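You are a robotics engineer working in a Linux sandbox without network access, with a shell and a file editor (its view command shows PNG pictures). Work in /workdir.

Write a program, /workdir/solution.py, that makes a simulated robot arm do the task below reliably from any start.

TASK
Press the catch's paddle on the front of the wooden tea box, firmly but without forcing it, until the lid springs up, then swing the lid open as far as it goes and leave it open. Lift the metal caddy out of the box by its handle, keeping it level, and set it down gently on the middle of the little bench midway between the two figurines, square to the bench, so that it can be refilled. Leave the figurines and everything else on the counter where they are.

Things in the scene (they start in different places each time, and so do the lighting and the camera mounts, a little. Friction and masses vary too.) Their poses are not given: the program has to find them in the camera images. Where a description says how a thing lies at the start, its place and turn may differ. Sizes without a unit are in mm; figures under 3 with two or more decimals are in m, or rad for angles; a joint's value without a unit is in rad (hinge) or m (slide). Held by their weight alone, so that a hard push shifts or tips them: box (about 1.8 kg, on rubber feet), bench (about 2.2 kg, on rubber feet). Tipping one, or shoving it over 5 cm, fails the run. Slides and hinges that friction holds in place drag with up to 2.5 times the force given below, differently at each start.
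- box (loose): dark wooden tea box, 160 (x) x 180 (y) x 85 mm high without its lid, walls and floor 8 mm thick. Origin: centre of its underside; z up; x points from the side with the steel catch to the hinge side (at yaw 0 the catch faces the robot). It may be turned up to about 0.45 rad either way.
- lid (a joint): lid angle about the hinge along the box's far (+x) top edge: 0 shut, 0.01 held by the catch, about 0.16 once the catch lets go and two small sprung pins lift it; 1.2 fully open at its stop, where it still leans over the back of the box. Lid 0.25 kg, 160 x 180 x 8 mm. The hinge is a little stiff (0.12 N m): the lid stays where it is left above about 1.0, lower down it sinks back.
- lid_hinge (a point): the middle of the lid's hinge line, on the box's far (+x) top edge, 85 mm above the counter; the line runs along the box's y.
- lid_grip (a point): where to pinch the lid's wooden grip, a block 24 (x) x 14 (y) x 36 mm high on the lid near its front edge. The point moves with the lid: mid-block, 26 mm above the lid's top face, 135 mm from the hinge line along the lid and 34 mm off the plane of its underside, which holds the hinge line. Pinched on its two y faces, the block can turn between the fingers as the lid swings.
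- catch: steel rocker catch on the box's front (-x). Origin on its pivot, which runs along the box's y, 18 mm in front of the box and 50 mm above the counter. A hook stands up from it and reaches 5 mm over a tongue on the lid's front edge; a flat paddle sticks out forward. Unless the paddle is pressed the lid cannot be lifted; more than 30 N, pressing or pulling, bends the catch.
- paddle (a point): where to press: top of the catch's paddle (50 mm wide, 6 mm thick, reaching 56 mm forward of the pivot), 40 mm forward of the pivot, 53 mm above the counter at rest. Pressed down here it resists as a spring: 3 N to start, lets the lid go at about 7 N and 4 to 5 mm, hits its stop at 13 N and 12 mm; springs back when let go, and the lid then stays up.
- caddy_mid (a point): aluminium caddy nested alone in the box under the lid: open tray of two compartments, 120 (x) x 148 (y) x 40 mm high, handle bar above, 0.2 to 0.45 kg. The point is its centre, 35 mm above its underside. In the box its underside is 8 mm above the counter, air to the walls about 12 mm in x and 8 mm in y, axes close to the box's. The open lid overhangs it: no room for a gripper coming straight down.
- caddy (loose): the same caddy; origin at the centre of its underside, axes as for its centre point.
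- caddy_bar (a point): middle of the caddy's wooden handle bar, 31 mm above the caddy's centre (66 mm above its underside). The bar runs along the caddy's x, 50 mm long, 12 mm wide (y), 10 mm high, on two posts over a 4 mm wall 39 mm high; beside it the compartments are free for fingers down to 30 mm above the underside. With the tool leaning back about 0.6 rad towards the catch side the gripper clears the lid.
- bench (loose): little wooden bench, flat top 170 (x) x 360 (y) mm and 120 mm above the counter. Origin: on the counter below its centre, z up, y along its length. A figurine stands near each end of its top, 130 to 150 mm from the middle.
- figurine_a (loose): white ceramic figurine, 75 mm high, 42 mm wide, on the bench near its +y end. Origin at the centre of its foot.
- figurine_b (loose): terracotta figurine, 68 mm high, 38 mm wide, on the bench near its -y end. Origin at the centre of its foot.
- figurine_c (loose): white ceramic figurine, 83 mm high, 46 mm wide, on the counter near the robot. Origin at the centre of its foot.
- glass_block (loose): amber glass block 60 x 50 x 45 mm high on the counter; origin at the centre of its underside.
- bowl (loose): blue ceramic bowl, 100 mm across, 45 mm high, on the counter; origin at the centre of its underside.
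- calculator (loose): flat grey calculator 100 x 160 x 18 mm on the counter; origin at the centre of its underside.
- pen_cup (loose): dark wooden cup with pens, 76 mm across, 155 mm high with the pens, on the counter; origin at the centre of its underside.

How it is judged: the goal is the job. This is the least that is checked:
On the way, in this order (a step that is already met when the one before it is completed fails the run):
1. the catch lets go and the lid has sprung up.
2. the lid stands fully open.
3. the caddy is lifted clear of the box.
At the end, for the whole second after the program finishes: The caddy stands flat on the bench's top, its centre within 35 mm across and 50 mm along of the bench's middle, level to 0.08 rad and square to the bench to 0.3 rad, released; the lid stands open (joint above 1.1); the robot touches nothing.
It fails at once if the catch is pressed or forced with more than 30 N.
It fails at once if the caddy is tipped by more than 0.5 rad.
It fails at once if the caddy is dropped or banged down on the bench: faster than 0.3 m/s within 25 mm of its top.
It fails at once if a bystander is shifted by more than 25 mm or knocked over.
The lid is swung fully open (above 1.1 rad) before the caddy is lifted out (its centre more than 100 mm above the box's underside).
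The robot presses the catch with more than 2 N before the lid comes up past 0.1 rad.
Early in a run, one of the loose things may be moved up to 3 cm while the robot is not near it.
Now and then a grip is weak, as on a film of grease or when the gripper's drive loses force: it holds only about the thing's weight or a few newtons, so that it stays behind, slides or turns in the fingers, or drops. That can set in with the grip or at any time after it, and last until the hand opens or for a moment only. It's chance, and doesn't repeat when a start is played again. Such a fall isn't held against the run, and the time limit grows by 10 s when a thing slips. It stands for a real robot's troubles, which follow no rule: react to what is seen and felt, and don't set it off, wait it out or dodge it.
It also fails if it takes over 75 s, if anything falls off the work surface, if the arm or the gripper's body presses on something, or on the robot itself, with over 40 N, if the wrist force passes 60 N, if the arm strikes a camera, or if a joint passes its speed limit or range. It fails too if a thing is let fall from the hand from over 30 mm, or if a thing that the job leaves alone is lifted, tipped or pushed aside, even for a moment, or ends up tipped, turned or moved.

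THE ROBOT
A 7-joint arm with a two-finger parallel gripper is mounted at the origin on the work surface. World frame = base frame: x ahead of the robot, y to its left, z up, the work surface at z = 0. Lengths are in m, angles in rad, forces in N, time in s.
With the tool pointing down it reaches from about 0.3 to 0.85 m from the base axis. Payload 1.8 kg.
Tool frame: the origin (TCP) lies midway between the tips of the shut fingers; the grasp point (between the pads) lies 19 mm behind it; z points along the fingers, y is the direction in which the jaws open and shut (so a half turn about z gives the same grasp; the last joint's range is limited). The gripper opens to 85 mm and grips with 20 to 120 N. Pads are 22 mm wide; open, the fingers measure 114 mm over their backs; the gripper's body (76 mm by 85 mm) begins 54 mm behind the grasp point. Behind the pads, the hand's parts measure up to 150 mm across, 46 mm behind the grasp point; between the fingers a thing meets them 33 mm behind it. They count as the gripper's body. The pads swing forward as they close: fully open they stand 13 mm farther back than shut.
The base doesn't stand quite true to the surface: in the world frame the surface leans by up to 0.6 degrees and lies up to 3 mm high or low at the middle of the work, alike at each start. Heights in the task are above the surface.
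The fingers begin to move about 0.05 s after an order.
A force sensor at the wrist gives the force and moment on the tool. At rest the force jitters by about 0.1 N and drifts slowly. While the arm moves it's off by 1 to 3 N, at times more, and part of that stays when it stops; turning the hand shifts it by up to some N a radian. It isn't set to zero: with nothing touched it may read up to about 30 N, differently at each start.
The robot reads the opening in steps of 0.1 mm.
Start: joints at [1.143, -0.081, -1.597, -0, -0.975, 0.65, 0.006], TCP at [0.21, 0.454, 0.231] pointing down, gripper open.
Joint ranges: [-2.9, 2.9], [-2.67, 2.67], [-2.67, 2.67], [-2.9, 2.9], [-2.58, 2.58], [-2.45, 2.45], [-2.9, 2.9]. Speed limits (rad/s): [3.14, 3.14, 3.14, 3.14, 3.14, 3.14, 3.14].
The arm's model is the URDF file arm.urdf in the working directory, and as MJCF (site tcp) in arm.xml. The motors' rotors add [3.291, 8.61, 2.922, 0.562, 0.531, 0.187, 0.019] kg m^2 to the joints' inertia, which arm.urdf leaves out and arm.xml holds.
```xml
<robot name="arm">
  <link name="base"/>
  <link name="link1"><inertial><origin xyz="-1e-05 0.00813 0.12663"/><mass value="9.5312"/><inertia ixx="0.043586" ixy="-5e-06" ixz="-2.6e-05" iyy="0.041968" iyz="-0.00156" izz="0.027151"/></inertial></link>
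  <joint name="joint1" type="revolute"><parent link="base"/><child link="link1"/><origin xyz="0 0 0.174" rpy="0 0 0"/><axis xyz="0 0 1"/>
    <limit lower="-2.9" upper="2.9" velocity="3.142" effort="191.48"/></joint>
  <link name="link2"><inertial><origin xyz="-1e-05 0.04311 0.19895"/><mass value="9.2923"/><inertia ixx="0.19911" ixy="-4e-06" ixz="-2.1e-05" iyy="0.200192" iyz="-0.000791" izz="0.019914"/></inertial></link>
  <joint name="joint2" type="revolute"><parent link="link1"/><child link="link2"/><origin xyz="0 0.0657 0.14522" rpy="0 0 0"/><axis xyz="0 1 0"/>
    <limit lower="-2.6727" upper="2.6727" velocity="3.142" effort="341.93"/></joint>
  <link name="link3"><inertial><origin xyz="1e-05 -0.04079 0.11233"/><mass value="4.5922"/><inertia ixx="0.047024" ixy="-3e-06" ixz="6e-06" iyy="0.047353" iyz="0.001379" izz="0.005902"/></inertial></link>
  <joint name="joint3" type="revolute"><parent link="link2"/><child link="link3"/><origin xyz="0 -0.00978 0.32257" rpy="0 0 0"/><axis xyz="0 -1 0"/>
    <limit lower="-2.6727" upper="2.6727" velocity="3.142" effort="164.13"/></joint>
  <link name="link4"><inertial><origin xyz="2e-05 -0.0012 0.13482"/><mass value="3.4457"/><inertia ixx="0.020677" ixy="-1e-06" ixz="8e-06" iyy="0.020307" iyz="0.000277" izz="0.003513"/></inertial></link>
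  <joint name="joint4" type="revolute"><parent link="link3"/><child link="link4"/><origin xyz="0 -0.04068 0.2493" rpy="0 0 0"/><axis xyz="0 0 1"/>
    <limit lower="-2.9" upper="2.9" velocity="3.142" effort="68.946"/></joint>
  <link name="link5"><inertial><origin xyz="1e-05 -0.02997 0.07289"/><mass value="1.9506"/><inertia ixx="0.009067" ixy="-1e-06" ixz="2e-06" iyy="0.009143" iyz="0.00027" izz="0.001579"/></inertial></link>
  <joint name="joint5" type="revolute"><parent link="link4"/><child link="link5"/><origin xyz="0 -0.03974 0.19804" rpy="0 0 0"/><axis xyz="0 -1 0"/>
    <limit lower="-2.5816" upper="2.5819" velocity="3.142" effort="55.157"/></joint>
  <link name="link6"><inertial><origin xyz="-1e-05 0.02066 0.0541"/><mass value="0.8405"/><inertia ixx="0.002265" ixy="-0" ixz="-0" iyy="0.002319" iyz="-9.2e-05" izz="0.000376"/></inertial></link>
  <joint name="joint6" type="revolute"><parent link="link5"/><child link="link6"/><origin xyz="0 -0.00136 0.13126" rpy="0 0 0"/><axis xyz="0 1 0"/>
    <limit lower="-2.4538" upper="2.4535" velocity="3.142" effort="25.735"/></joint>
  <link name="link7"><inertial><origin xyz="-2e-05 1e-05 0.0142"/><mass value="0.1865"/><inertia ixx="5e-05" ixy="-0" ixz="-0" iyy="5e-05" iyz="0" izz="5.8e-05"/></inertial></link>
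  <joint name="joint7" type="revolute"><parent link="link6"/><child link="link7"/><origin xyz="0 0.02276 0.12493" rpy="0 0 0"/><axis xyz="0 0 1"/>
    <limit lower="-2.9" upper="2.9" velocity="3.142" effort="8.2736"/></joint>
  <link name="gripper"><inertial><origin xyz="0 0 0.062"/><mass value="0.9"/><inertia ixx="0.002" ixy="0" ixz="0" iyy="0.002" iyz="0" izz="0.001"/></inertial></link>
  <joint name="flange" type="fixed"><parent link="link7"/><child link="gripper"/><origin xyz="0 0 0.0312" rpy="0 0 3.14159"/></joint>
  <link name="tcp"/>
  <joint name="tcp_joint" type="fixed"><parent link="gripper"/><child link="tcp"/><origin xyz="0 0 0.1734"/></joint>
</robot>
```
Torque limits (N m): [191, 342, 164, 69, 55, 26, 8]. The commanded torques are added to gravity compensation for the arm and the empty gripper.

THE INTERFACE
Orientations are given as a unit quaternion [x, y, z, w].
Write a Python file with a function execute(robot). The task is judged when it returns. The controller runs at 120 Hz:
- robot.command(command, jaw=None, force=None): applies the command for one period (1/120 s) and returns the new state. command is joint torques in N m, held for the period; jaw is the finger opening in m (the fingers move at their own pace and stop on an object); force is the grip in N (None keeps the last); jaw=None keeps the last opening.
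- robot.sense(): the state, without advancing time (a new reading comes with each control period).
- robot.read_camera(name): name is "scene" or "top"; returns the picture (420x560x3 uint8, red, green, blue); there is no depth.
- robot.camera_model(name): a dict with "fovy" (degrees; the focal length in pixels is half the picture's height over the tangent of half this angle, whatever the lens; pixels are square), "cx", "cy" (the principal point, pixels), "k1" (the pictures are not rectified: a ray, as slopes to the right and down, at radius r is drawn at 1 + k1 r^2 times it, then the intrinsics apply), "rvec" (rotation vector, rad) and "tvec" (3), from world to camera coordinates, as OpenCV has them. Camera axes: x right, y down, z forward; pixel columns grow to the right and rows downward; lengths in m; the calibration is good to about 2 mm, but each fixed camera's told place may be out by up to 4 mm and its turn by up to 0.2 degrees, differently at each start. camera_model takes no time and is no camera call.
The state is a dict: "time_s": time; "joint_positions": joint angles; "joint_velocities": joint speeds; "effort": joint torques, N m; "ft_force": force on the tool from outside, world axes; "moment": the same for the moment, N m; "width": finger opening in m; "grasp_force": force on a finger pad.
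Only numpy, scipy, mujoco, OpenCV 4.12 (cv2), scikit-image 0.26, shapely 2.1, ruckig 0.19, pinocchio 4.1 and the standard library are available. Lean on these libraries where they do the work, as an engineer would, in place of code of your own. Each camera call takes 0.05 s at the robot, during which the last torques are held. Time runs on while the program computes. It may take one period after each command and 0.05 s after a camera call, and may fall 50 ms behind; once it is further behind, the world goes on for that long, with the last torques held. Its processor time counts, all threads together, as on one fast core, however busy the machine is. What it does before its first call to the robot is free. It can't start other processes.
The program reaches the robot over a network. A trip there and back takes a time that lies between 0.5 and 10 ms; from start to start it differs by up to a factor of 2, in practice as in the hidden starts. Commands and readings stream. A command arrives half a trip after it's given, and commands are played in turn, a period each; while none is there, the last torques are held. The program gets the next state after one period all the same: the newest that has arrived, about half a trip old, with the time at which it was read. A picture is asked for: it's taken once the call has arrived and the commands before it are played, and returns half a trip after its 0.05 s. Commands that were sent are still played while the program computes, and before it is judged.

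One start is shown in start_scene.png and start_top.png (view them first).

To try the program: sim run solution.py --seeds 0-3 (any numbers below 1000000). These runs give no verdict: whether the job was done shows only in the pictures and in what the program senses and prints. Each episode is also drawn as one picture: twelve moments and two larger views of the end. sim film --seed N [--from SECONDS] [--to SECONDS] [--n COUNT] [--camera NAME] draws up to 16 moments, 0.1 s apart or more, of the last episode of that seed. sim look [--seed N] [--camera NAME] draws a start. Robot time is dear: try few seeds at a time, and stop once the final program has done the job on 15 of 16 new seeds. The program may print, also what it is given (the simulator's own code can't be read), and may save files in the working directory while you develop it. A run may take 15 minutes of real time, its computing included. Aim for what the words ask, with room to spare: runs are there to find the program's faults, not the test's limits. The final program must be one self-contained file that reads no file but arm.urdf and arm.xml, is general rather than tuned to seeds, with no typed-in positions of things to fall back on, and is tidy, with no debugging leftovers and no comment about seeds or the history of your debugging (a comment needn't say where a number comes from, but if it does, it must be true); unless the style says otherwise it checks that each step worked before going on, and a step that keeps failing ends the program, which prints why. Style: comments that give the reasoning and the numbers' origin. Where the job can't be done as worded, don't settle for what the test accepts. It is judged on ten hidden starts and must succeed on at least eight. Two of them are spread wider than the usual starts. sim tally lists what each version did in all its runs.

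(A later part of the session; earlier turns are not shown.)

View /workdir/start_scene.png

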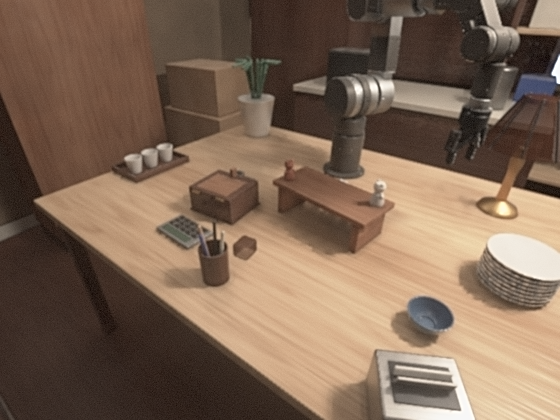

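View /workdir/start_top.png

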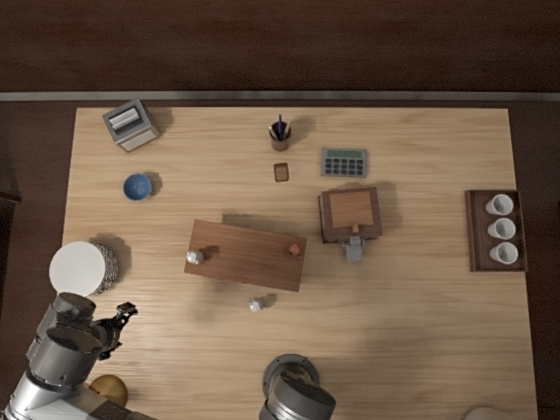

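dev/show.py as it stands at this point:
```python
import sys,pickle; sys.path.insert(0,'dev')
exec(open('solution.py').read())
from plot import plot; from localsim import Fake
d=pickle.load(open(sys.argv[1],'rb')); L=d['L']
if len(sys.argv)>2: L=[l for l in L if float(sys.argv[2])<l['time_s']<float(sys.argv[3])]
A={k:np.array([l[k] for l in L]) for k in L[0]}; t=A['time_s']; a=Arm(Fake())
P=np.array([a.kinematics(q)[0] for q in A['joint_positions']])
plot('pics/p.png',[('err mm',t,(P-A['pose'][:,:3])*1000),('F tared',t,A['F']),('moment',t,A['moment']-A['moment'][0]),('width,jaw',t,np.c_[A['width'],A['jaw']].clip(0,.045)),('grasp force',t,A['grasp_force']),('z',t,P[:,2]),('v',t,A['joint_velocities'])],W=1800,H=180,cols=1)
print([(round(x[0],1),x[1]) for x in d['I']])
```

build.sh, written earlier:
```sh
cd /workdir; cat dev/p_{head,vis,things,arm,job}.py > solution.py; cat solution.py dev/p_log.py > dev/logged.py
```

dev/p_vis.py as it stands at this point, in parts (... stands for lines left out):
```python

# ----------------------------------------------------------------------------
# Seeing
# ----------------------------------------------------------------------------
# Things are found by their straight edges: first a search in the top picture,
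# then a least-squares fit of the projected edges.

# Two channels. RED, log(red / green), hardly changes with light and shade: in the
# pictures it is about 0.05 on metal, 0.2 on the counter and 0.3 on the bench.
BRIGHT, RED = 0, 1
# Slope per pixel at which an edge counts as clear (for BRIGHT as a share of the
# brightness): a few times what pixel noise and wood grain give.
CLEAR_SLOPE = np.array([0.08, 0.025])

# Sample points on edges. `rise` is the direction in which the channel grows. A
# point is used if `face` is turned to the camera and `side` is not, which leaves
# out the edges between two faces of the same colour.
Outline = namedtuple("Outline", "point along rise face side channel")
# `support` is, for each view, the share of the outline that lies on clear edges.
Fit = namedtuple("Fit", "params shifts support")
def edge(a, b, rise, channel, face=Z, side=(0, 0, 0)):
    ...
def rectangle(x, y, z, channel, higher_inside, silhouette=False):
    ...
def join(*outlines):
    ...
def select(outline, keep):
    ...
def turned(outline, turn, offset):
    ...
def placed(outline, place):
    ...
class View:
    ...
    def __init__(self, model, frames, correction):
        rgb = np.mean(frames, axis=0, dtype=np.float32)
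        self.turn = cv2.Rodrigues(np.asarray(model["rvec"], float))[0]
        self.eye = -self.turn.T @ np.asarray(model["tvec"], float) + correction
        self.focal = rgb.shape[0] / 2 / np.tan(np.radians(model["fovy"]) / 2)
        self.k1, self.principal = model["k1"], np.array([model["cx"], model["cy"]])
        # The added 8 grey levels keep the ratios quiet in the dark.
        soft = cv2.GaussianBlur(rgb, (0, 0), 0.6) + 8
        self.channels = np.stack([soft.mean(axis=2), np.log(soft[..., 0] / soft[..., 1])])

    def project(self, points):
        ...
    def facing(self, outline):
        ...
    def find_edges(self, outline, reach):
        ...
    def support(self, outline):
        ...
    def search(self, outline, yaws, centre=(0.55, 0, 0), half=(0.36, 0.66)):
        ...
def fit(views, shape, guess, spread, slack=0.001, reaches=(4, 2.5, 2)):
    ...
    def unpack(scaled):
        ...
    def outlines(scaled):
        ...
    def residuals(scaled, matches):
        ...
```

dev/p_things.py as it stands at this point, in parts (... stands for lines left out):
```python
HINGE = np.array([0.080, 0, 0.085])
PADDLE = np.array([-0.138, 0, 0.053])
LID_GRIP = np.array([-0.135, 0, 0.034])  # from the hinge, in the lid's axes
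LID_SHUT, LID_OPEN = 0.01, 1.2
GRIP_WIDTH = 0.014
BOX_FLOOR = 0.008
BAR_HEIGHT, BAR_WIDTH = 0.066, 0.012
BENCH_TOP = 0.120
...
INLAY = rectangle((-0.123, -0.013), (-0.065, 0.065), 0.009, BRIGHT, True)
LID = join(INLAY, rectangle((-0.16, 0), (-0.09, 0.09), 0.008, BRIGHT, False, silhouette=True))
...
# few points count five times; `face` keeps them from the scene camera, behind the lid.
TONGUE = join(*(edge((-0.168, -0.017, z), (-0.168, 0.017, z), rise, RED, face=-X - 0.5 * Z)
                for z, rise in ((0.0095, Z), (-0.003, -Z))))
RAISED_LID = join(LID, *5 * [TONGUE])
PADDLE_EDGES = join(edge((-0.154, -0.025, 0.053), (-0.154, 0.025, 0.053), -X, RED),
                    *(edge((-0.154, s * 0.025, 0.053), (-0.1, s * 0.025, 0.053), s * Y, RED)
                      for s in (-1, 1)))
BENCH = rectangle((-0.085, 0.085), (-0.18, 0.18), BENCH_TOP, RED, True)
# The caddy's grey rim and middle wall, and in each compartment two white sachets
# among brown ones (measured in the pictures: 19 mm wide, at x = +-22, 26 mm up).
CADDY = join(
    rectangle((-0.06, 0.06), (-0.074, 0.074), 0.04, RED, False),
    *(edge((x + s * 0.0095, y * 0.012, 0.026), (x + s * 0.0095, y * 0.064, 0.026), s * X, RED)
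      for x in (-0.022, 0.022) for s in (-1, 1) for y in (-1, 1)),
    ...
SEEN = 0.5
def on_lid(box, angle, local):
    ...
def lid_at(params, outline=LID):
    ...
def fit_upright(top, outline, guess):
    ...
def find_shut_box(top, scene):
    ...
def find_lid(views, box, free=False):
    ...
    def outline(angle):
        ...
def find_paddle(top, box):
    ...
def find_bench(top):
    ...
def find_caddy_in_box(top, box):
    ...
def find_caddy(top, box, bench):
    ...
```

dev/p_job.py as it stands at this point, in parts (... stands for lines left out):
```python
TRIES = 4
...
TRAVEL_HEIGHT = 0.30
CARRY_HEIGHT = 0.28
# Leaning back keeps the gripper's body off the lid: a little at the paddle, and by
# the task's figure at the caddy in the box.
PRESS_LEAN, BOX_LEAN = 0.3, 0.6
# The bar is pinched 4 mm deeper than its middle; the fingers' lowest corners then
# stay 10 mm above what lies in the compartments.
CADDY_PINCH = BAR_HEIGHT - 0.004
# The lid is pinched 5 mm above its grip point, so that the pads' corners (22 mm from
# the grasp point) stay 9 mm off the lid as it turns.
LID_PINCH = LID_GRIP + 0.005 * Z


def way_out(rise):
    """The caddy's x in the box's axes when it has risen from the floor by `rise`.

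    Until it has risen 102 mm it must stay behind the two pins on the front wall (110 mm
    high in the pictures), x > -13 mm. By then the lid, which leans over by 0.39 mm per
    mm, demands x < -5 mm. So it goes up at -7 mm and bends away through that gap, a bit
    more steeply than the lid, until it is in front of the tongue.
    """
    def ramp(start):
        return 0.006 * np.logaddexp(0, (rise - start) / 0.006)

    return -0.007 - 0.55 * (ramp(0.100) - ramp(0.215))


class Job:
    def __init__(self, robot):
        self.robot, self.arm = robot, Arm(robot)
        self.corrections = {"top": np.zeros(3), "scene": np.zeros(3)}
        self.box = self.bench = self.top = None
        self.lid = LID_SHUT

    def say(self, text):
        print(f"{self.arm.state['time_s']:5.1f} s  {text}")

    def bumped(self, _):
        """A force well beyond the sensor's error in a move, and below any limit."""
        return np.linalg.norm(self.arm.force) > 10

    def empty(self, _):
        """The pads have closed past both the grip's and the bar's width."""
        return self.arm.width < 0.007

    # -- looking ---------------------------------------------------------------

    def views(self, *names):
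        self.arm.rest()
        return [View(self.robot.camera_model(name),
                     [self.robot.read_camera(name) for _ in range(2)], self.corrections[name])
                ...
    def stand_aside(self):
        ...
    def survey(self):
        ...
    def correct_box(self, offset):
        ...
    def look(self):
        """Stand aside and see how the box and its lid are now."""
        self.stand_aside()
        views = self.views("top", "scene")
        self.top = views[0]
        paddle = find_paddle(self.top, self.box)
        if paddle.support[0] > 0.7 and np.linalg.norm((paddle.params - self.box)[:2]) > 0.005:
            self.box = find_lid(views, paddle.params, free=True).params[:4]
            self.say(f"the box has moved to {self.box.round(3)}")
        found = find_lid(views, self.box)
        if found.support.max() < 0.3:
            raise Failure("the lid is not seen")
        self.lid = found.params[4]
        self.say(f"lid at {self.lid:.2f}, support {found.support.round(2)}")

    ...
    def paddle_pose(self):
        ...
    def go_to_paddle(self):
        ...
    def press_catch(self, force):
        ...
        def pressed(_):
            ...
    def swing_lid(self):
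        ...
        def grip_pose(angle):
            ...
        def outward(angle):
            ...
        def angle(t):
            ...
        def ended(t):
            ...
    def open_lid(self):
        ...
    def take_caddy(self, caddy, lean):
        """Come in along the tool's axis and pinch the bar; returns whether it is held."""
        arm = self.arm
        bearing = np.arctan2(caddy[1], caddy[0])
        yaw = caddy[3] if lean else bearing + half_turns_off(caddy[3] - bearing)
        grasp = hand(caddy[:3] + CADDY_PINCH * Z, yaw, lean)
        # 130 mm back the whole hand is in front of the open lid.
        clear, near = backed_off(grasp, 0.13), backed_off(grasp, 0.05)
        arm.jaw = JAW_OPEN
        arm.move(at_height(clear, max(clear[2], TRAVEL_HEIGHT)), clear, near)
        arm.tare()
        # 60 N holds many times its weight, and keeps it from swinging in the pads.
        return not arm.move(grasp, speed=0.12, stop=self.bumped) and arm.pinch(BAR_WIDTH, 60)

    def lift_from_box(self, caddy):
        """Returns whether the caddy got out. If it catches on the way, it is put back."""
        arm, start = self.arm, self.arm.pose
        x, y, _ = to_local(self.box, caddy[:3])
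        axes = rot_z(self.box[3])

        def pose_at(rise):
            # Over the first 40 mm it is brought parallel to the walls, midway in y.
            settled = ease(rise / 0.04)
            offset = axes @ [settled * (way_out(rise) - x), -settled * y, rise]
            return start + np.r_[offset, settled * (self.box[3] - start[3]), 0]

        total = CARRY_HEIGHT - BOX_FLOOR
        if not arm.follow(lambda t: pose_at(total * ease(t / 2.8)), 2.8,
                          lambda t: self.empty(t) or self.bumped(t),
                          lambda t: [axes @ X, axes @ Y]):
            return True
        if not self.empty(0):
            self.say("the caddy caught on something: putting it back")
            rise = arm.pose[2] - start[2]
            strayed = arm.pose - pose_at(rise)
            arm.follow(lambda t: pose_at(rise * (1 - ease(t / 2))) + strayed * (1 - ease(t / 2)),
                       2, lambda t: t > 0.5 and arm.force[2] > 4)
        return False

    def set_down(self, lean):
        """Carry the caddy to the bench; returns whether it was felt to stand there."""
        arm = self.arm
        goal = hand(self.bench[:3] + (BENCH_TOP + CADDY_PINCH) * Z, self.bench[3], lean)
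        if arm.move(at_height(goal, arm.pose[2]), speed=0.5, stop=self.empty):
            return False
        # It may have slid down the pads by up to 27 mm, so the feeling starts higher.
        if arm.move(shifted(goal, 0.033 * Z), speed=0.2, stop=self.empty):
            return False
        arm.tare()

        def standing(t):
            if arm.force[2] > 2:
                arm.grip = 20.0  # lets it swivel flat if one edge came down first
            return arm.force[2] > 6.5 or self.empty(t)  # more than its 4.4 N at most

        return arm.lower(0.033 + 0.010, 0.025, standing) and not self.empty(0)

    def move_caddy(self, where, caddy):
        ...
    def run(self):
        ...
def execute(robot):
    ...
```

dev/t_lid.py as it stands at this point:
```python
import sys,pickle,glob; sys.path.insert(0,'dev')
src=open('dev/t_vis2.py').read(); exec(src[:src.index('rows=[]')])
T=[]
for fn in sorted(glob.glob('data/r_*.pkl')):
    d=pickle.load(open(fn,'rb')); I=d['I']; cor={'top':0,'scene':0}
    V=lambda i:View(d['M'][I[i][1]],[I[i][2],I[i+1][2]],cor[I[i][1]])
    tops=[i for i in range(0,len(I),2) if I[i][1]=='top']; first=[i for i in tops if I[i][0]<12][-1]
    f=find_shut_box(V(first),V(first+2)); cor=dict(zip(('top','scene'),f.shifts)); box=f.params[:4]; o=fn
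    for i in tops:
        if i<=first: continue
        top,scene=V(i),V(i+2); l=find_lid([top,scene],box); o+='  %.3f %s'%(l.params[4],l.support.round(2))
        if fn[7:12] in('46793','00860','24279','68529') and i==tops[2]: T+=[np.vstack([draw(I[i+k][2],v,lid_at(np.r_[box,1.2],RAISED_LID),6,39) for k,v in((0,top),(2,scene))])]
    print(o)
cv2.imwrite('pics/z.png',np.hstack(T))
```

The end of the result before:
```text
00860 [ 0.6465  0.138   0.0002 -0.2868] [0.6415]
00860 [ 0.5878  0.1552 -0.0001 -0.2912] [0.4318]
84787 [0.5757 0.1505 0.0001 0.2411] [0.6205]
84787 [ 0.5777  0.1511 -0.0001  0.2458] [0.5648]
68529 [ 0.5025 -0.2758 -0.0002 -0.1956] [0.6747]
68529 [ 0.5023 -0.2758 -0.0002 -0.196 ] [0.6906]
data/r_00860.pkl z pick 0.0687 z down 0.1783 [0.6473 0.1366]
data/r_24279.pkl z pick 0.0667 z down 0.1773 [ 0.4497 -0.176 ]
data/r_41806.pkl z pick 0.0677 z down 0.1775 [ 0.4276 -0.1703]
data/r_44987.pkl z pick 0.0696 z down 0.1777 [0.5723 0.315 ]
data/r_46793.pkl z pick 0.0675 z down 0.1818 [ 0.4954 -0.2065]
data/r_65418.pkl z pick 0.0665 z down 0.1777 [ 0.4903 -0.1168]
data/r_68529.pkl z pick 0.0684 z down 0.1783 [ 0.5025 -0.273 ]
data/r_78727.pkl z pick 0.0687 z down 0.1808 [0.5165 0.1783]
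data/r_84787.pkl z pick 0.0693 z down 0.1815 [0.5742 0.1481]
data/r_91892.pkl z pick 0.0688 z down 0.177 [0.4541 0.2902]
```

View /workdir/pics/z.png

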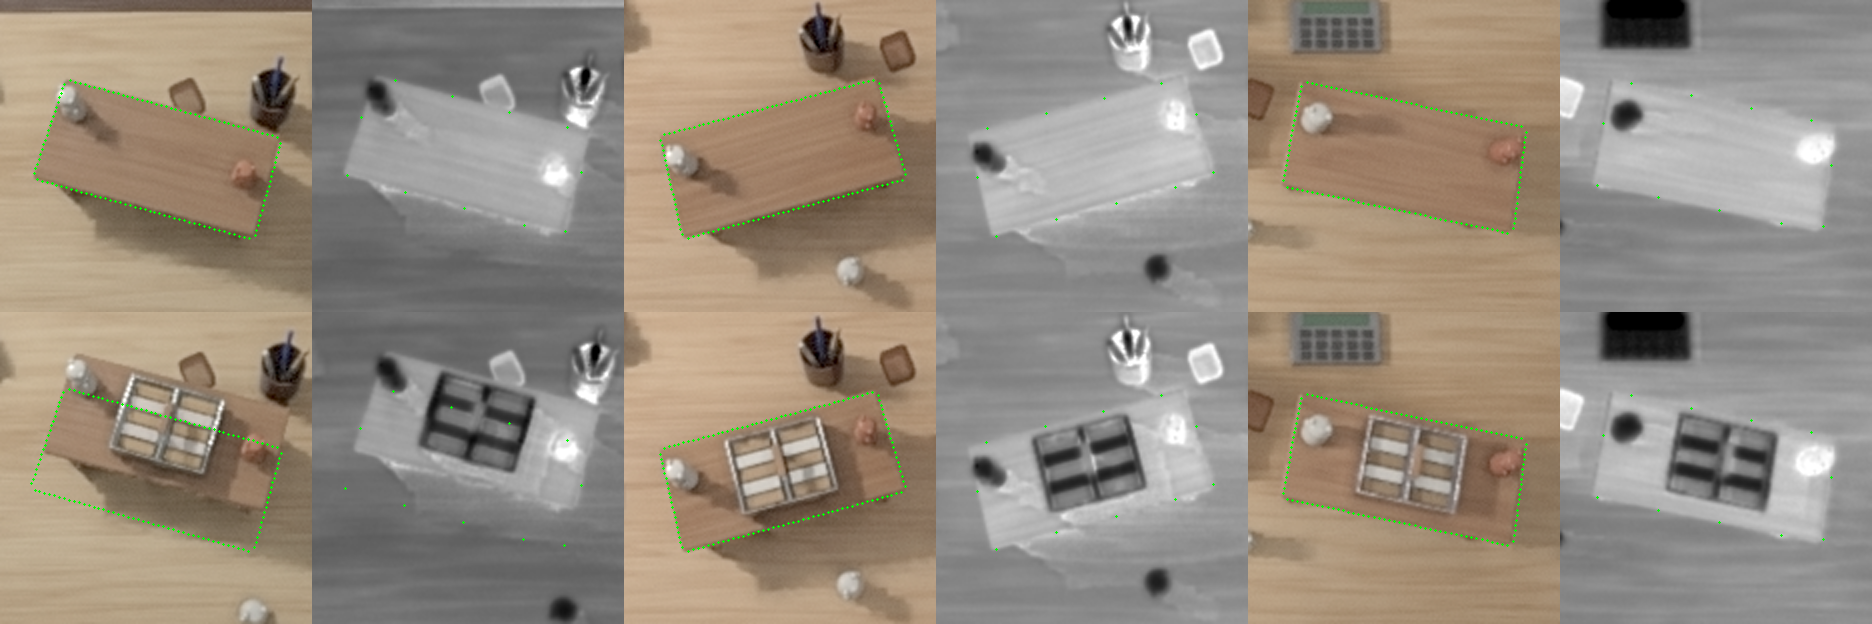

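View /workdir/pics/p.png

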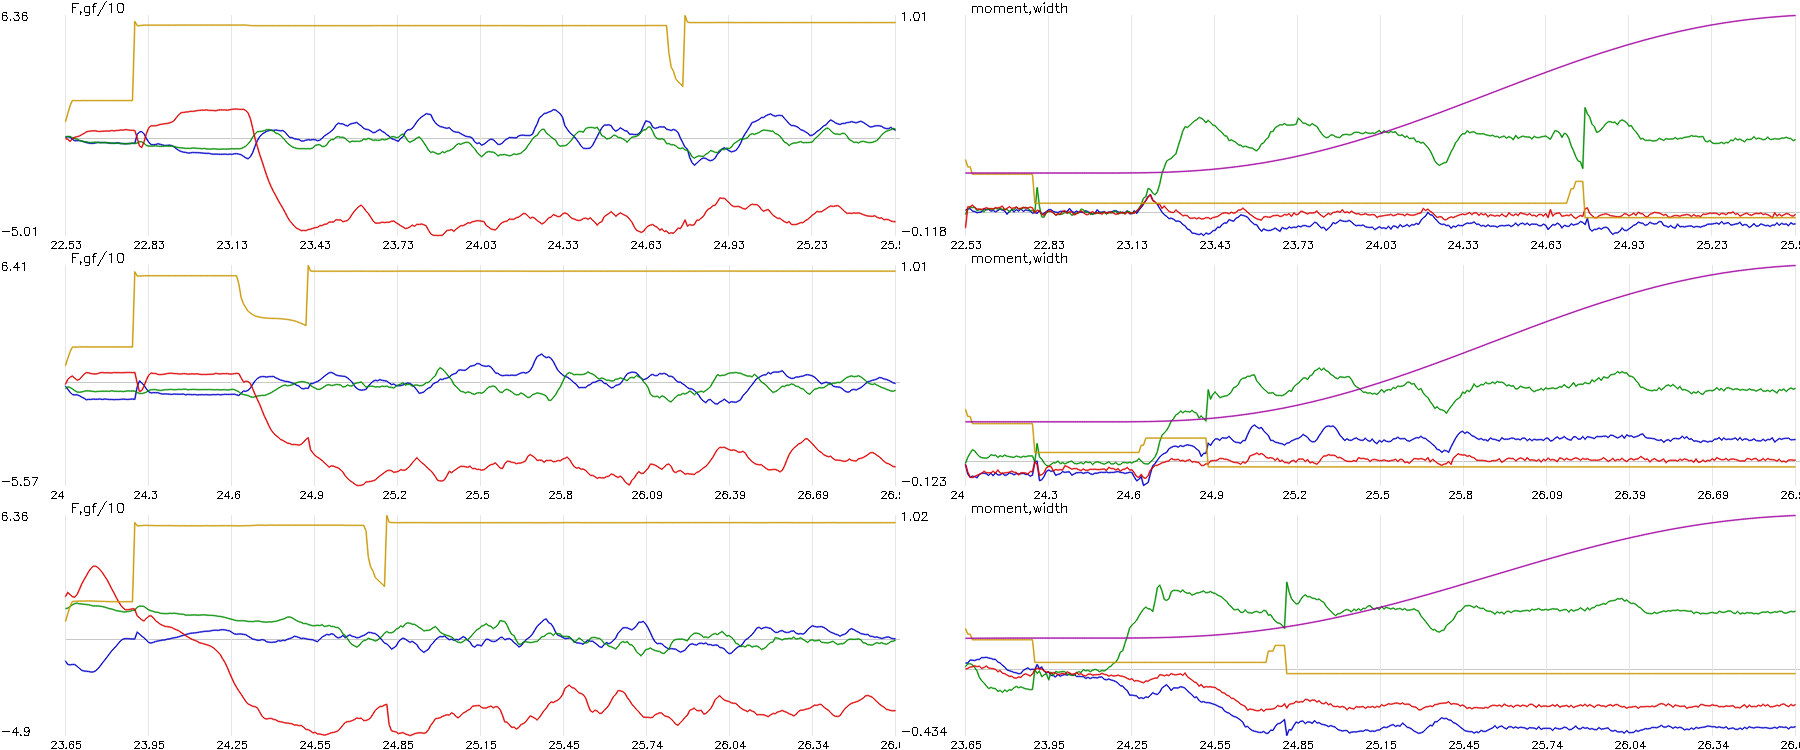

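```bash
cd /workdir; python - <<'E'
import cv2,numpy as np
rows=[]
for k in (0.4,0.7,1.0):
    r=[]
    for s in (5,9,14,7,15,23):
        im=cv2.GaussianBlur(cv2.imread(f'looks/top_{s}.png').astype(np.float32),(0,0),.8)[135:325,140:460]+8; l=np.log(im)
        h=(l[...,2]-l[...,1])-k*(l[...,1]-l[...,0]); r.append((h-np.median(h))*900+90)
    rows.append(np.hstack(r))
cv2.imwrite('pics/z.png',np.vstack(rows).clip(0,255).astype(np.uint8))
E
```

View /workdir/pics/z.png

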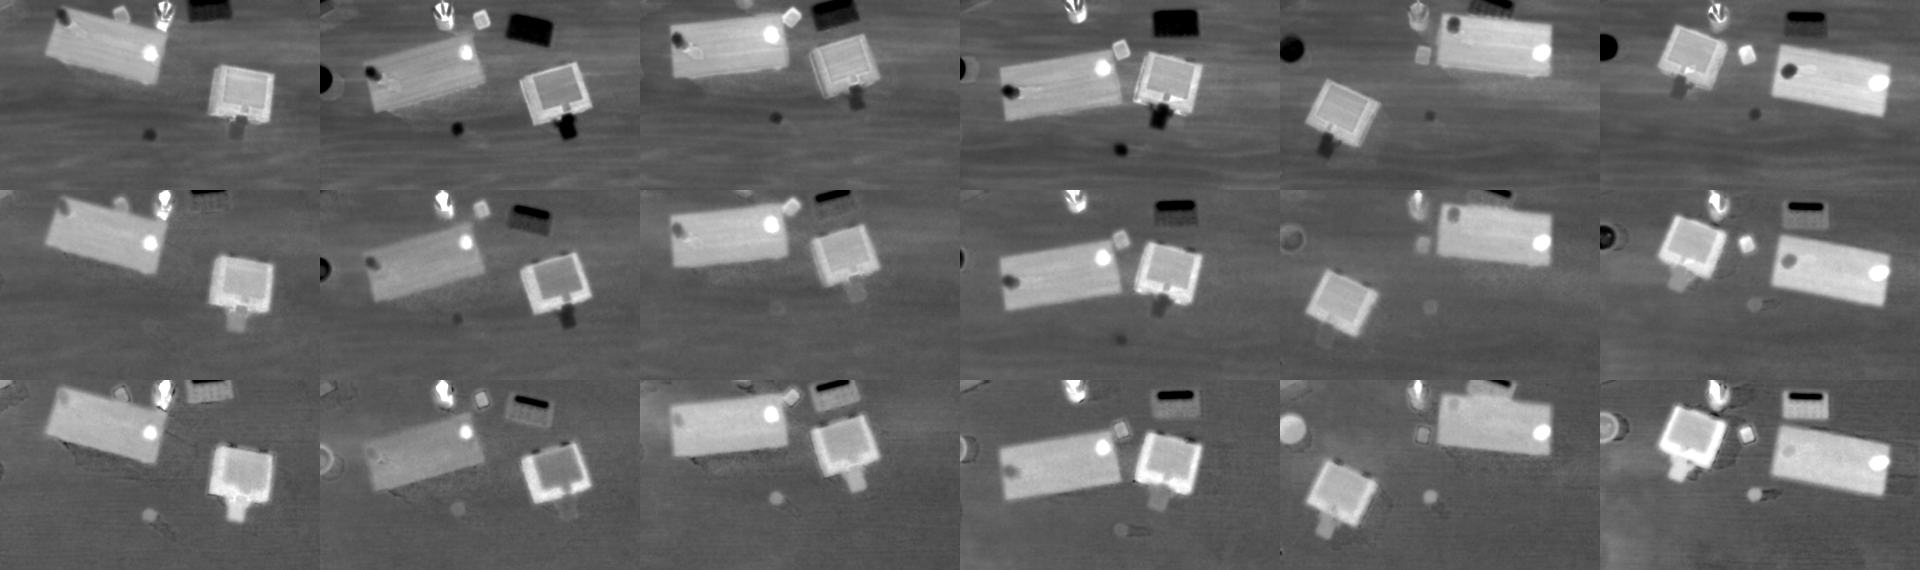

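```bash
cd /workdir; python - <<'E'
def sub(f,a,b):
    s=open(f).read(); assert a in s,a; open(f,'w').write(s.replace(a,b))
v='dev/p_vis.py'
sub(v,'''# Two channels. RED, log(red / green), hardly changes with light and shade: in the
# pictures it is about 0.05 on metal, 0.2 on the counter and 0.3 on the bench.
BRIGHT, RED = 0, 1''','''# Three channels. RED, log(red / green), tells metal (about 0.05 in the pictures) from
# wood (0.2 and more). HUE, RED - 0.7 log(green / blue), tells the bench from the
# counter: with that factor shadows and grain drop out of the pictures.
BRIGHT, RED, HUE = 0, 1, 2''')
sub(v,"[0.08, 0.025]","[0.08, 0.025, 0.014]")
sub(v,'''        self.channels = np.stack([soft.mean(axis=2), np.log(soft[..., 0] / soft[..., 1])])''',
'''        red, yellow = np.log(soft[..., 0] / soft[..., 1]), np.log(soft[..., 1] / soft[..., 2])
        hue = cv2.GaussianBlur(red - 0.7 * yellow, (0, 0), 0.8)
        self.channels = np.stack([soft.mean(axis=2), red, hue])''')
sub('dev/p_things.py',"BENCH_TOP, RED, True","BENCH_TOP, HUE, True")
j='dev/p_job.py'
sub(j,"[:2]) > 0.005","[:2]) > 0.007")
sub(j,'''    # -- looking ---''','''    def lost_caddy(self, t):
        """Watch the grip on the caddy. When it starts to slide the pads' force sags,
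        to about half in the slips observed; the answer is to squeeze as hard as can be."""
        arm = self.arm
        if arm.grip == CADDY_GRIP and arm.state["grasp_force"] < 0.75 * CADDY_GRIP:
            arm.grip = 120.0
            self.say("the caddy is slipping: squeezing harder")
        return self.empty(t)

    # -- looking ---''')
sub(j,'''        # 60 N holds many times its weight, and keeps it from swinging in the pads.
        return not arm.move(grasp, speed=0.12, stop=self.bumped) and arm.pinch(BAR_WIDTH, 60)''','''        if arm.move(grasp, speed=0.12, stop=self.bumped):
            return False
        return arm.pinch(BAR_WIDTH, CADDY_GRIP)''')
sub(j,'''# The lid is pinched 5''','''# Holds many times the caddy's weight, and keeps it from swinging in the pads.
CADDY_GRIP = 60.0
# The lid is pinched 5''')
sub(j,"lambda t: self.empty(t) or self.bumped(t)","lambda t: self.lost_caddy(t) or self.bumped(t)")
sub(j,"stop=self.empty","stop=self.lost_caddy")
sub(j,"or self.empty(t)  # more","or self.lost_caddy(t)  # more")
E
bash dev/build.sh; cat > dev/t_b2.py <<'E'
import sys,pickle,glob; sys.path.insert(0,'dev')
src=open('dev/t_vis2.py').read(); exec(src[:src.index('rows=[]')])
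for fn in sorted(glob.glob('data/r_*.pkl')):
    d=pickle.load(open(fn,'rb')); I=d['I']
    print(fn,*[(lambda b:f'{b.params[[0,1,3]]} {b.support.round(2)}')(find_bench(View(d['M']['top'],[I[i][2],I[i+1][2]],0))) for i in range(0,len(I),2) if I[i][1]=='top'])
print([find_bench(View(d['M']['top'],[cv2.imread(f'looks/top_{s}.png')[...,::-1]],0)).support[0].round(2).item() for s in range(10,24)])
E
python dev/t_b2.py
cat > dev/p_inject.py <<'E'

_cmd=_Log.command
def _inj(s,c,jaw=None,force=None):
    a=_A[0]
    if not hasattr(s,'todo'): s.todo=list(_PLAN); s.until=-1; s.t60=None
    if a.grip>=60 and a.jaw==0 and s.t60 is None: s.t60=s.t; s.z60=a.pose[2]
    if a.jaw>0: s.t60=None
    if s.todo and s.t>s.until+2:
        kind,val=s.todo[0]
        if (kind=='lid' and a.grip==20 and a.jaw==0 and .012<a.width<.015 and abs(a.pose[4])<.01 and a.pose[2]>val) or (kind=='rise' and s.t60 and a.pose[2]-s.z60>val) or (kind=='t' and s.t60 and s.t-s.t60>val):
            s.todo.pop(0); s.until=s.t+.35; print('INJECT',kind,val,s.t)
    if s.t<s.until: jaw=.017
    return _cmd(s,c,jaw,force)
_Log.command=_inj
E
mk(){ (cat dev/logged.py; echo "_PLAN=$2"; cat dev/p_inject.py) > dev/$1.py; }
mk injA "[('lid',.195),('rise',.05)]"; mk injB "[('rise',.14)]"; mk injC "[('t',4.1)]"
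sim run dev/injA.py --seeds 10;  sim run dev/injB.py --seeds 11;  sim run dev/injC.py --seeds 16
```

```text
data/r_00860.pkl [ 0.6479  0.1393 -0.2767] [0.81] [ 0.6481  0.1391 -0.2761] [0.79] [ 0.6485  0.1393 -0.2771] [0.79]
data/r_24279.pkl [ 0.45   -0.1762 -0.1006] [0.58] [ 0.4499 -0.1764 -0.1041] [0.58] [ 0.4494 -0.1765 -0.0997] [0.58]
data/r_41806.pkl [ 0.4325 -0.1648 -0.2619] [0.89] [ 0.4326 -0.165  -0.2671] [0.86] [ 0.4326 -0.1648 -0.264 ] [0.89]
data/r_44987.pkl [ 0.5693  0.3231 -0.0546] [0.85] [ 0.5691  0.323  -0.0577] [0.86] [ 0.5705  0.3232 -0.0564] [0.84]
data/r_46793.pkl [ 0.4984 -0.2071 -0.0767] [0.82] [ 0.4986 -0.2068 -0.0769] [0.85] [ 0.499  -0.2067 -0.0752] [0.78] [ 0.4987 -0.2068 -0.0757] [0.8]
data/r_65418.pkl [ 0.4944 -0.1129  0.1314] [0.72] [ 0.4944 -0.1123  0.1322] [0.71] [ 0.4945 -0.1125  0.1335] [0.7]
data/r_68529.pkl [ 0.5037 -0.2729 -0.1932] [0.91] [ 0.5042 -0.273  -0.1965] [0.93] [ 0.5037 -0.2736 -0.1974] [0.91]
data/r_78727.pkl [0.5188 0.178  0.1914] [0.9] [0.519  0.1774 0.1894] [0.89] [0.519  0.1779 0.1902] [0.9]
data/r_84787.pkl [0.5765 0.1507 0.2502] [0.57] [0.5765 0.1506 0.2496] [0.55] [0.5779 0.1511 0.2465] [0.56]
data/r_91892.pkl [ 0.4563  0.2903 -0.2011] [0.72] [ 0.4562  0.2907 -0.1996] [0.75] [ 0.4565  0.2903 -0.1987] [0.78]
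[0.83, 0.53, 0.83, 0.92, 0.7, 0.81, 0.84, 0.81, 0.88, 0.77, 0.94, 0.93, 0.84, 0.82]
seed 10: ran (57.07 s, 0.19 s of it while the program computed)
  peaks (forces smoothed over 0.04 s; joint_speed as a share of its limit): {'wrist_N': 13.14, 'joint_speed': 0.49}
  printed:
      0.1 s  box at [ 0.574  0.173 -0.002 -0.316], support [0.94 0.86]
      5.6 s  pressed the paddle with 11.8 N, 9 mm deep, met -0.3 mm from where it was seen
      6.3 s  lid at 0.14, support [0.94]
    INJECT lid 0.195 12.025
     12.5 s  swung the lid: the grip slipped out at 0.94
     15.1 s  lid at 0.14, support [0.92 0.93]
     24.6 s  swung the lid: felt the stop at 1.22
     27.2 s  lid at 1.20, support [0.75 0.71]
     27.2 s  caddy (box): +3 mm across, +1 mm along, turned -0.00 from the middle of the box
    INJECT rise 0.05 34.0
     34.1 s  the caddy is slipping: squeezing harder
     34.5 s  the caddy slipped out
     37.4 s  lid at 1.19, support [0.71 0.71]
     37.4 s  caddy (box): -6 mm across, +0 mm along, turned +0.01 from the middle of the box
     52.4 s  set the caddy down
     55.4 s  lid at 1.20, support [0.71 0.72]
     55.4 s  caddy (bench): -0 mm across, +4 mm along, turned +0.00 from the middle of the bench
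     55.4 s  done: the caddy stands on the middle of the bench and the lid is open
    /workdir/data/r_35912.pkl
seed 10 drawn, picture: /workdir/pics/film_17_10.png
1 run
seed 11: ran (30.5 s, 0.53 s of it while the program computed)
  peaks (forces smoothed over 0.04 s; joint_speed as a share of its limit): {'wrist_N': 12.39, 'joint_speed': 0.49}
  printed:
      0.1 s  box at [ 0.493  0.265 -0.002 -0.42 ], support [0.9  0.94]
      6.0 s  pressed the paddle with 11.9 N, 10 mm deep, met -0.8 mm from where it was seen
      6.8 s  lid at 0.14, support [0.94]
     15.5 s  swung the lid: felt the stop at 1.22
     17.8 s  lid at 1.21, support [0.64 0.78]
     17.8 s  caddy (box): -0 mm across, +1 mm along, turned +0.02 from the middle of the box
    INJECT rise 0.14 25.4583
     25.5 s  the caddy is slipping: squeezing harder
     26.0 s  the caddy slipped out
     28.5 s  lid at 1.20, support [0.65 0.75]
     28.5 s  stopped: the caddy is not seen standing upright in the box, on the bench or on the counter
    /workdir/data/r_06735.pkl
seed 11 drawn, picture: /workdir/pics/film_18_11.png
1 run
seed 16: ran (48.28 s, 0.75 s of it while the program computed)
  peaks (forces smoothed over 0.04 s; joint_speed as a share of its limit): {'wrist_N': 38.64, 'joint_speed': 0.47}
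  printed:
      0.1 s  box at [ 0.51  -0.363 -0.002 -0.132], support [0.94 0.78]
      6.8 s  pressed the paddle with 11.7 N, 9 mm deep, met +0.4 mm from where it was seen
      7.5 s  lid at 0.15, support [0.81]
     16.2 s  swung the lid: felt the stop at 1.23
     18.6 s  lid at 1.20, support [0.73 0.67]
     18.6 s  caddy (box): +2 mm across, -4 mm along, turned -0.02 from the middle of the box
    INJECT t 4.1 28.2083
     28.3 s  the caddy is slipping: squeezing harder
     28.8 s  the caddy slipped out
     31.4 s  lid at 1.20, support [1.   0.67]
     31.4 s  caddy (counter): +2 mm across, -405 mm along, turned -0.02 from the middle of the bench
     43.6 s  set the caddy down
     46.5 s  lid at 1.20, support [1.   0.66]
     46.5 s  caddy (bench): -5 mm across, -7 mm along, turned -0.01 from the middle of the bench
     46.5 s  done: the caddy stands on the middle of the bench and the lid is open
    /workdir/data/r_69017.pkl
seed 16 drawn, picture: /workdir/pics/film_19_16.png
1 run
```

View /workdir/pics/film_18_11.png

View /workdir/pics/film_19_16.png

```bash
cd /workdir; python dev/show.py data/r_69017.pkl 27 46 >/dev/null; python - <<'E'
import pickle,cv2,numpy as np
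f=lambda im,x,y:cv2.resize(np.uint8(255*(im[y-45:y+45,x-45:x+45,::-1]/255)**.75),None,fx=5,fy=5,interpolation=cv2.INTER_CUBIC)
I=pickle.load(open('/workdir/data/r_06735.pkl','rb'))['I'];J=pickle.load(open('/workdir/data/r_69017.pkl','rb'))['I']
cv2.imwrite('/workdir/pics/z.png',np.hstack([f(I[12][2],215,235),f(I[14][2],355,215),f(J[12][2],345,230),f(J[14][2],215,180)]))
E
```

View /workdir/pics/p.png

View /workdir/pics/z.png

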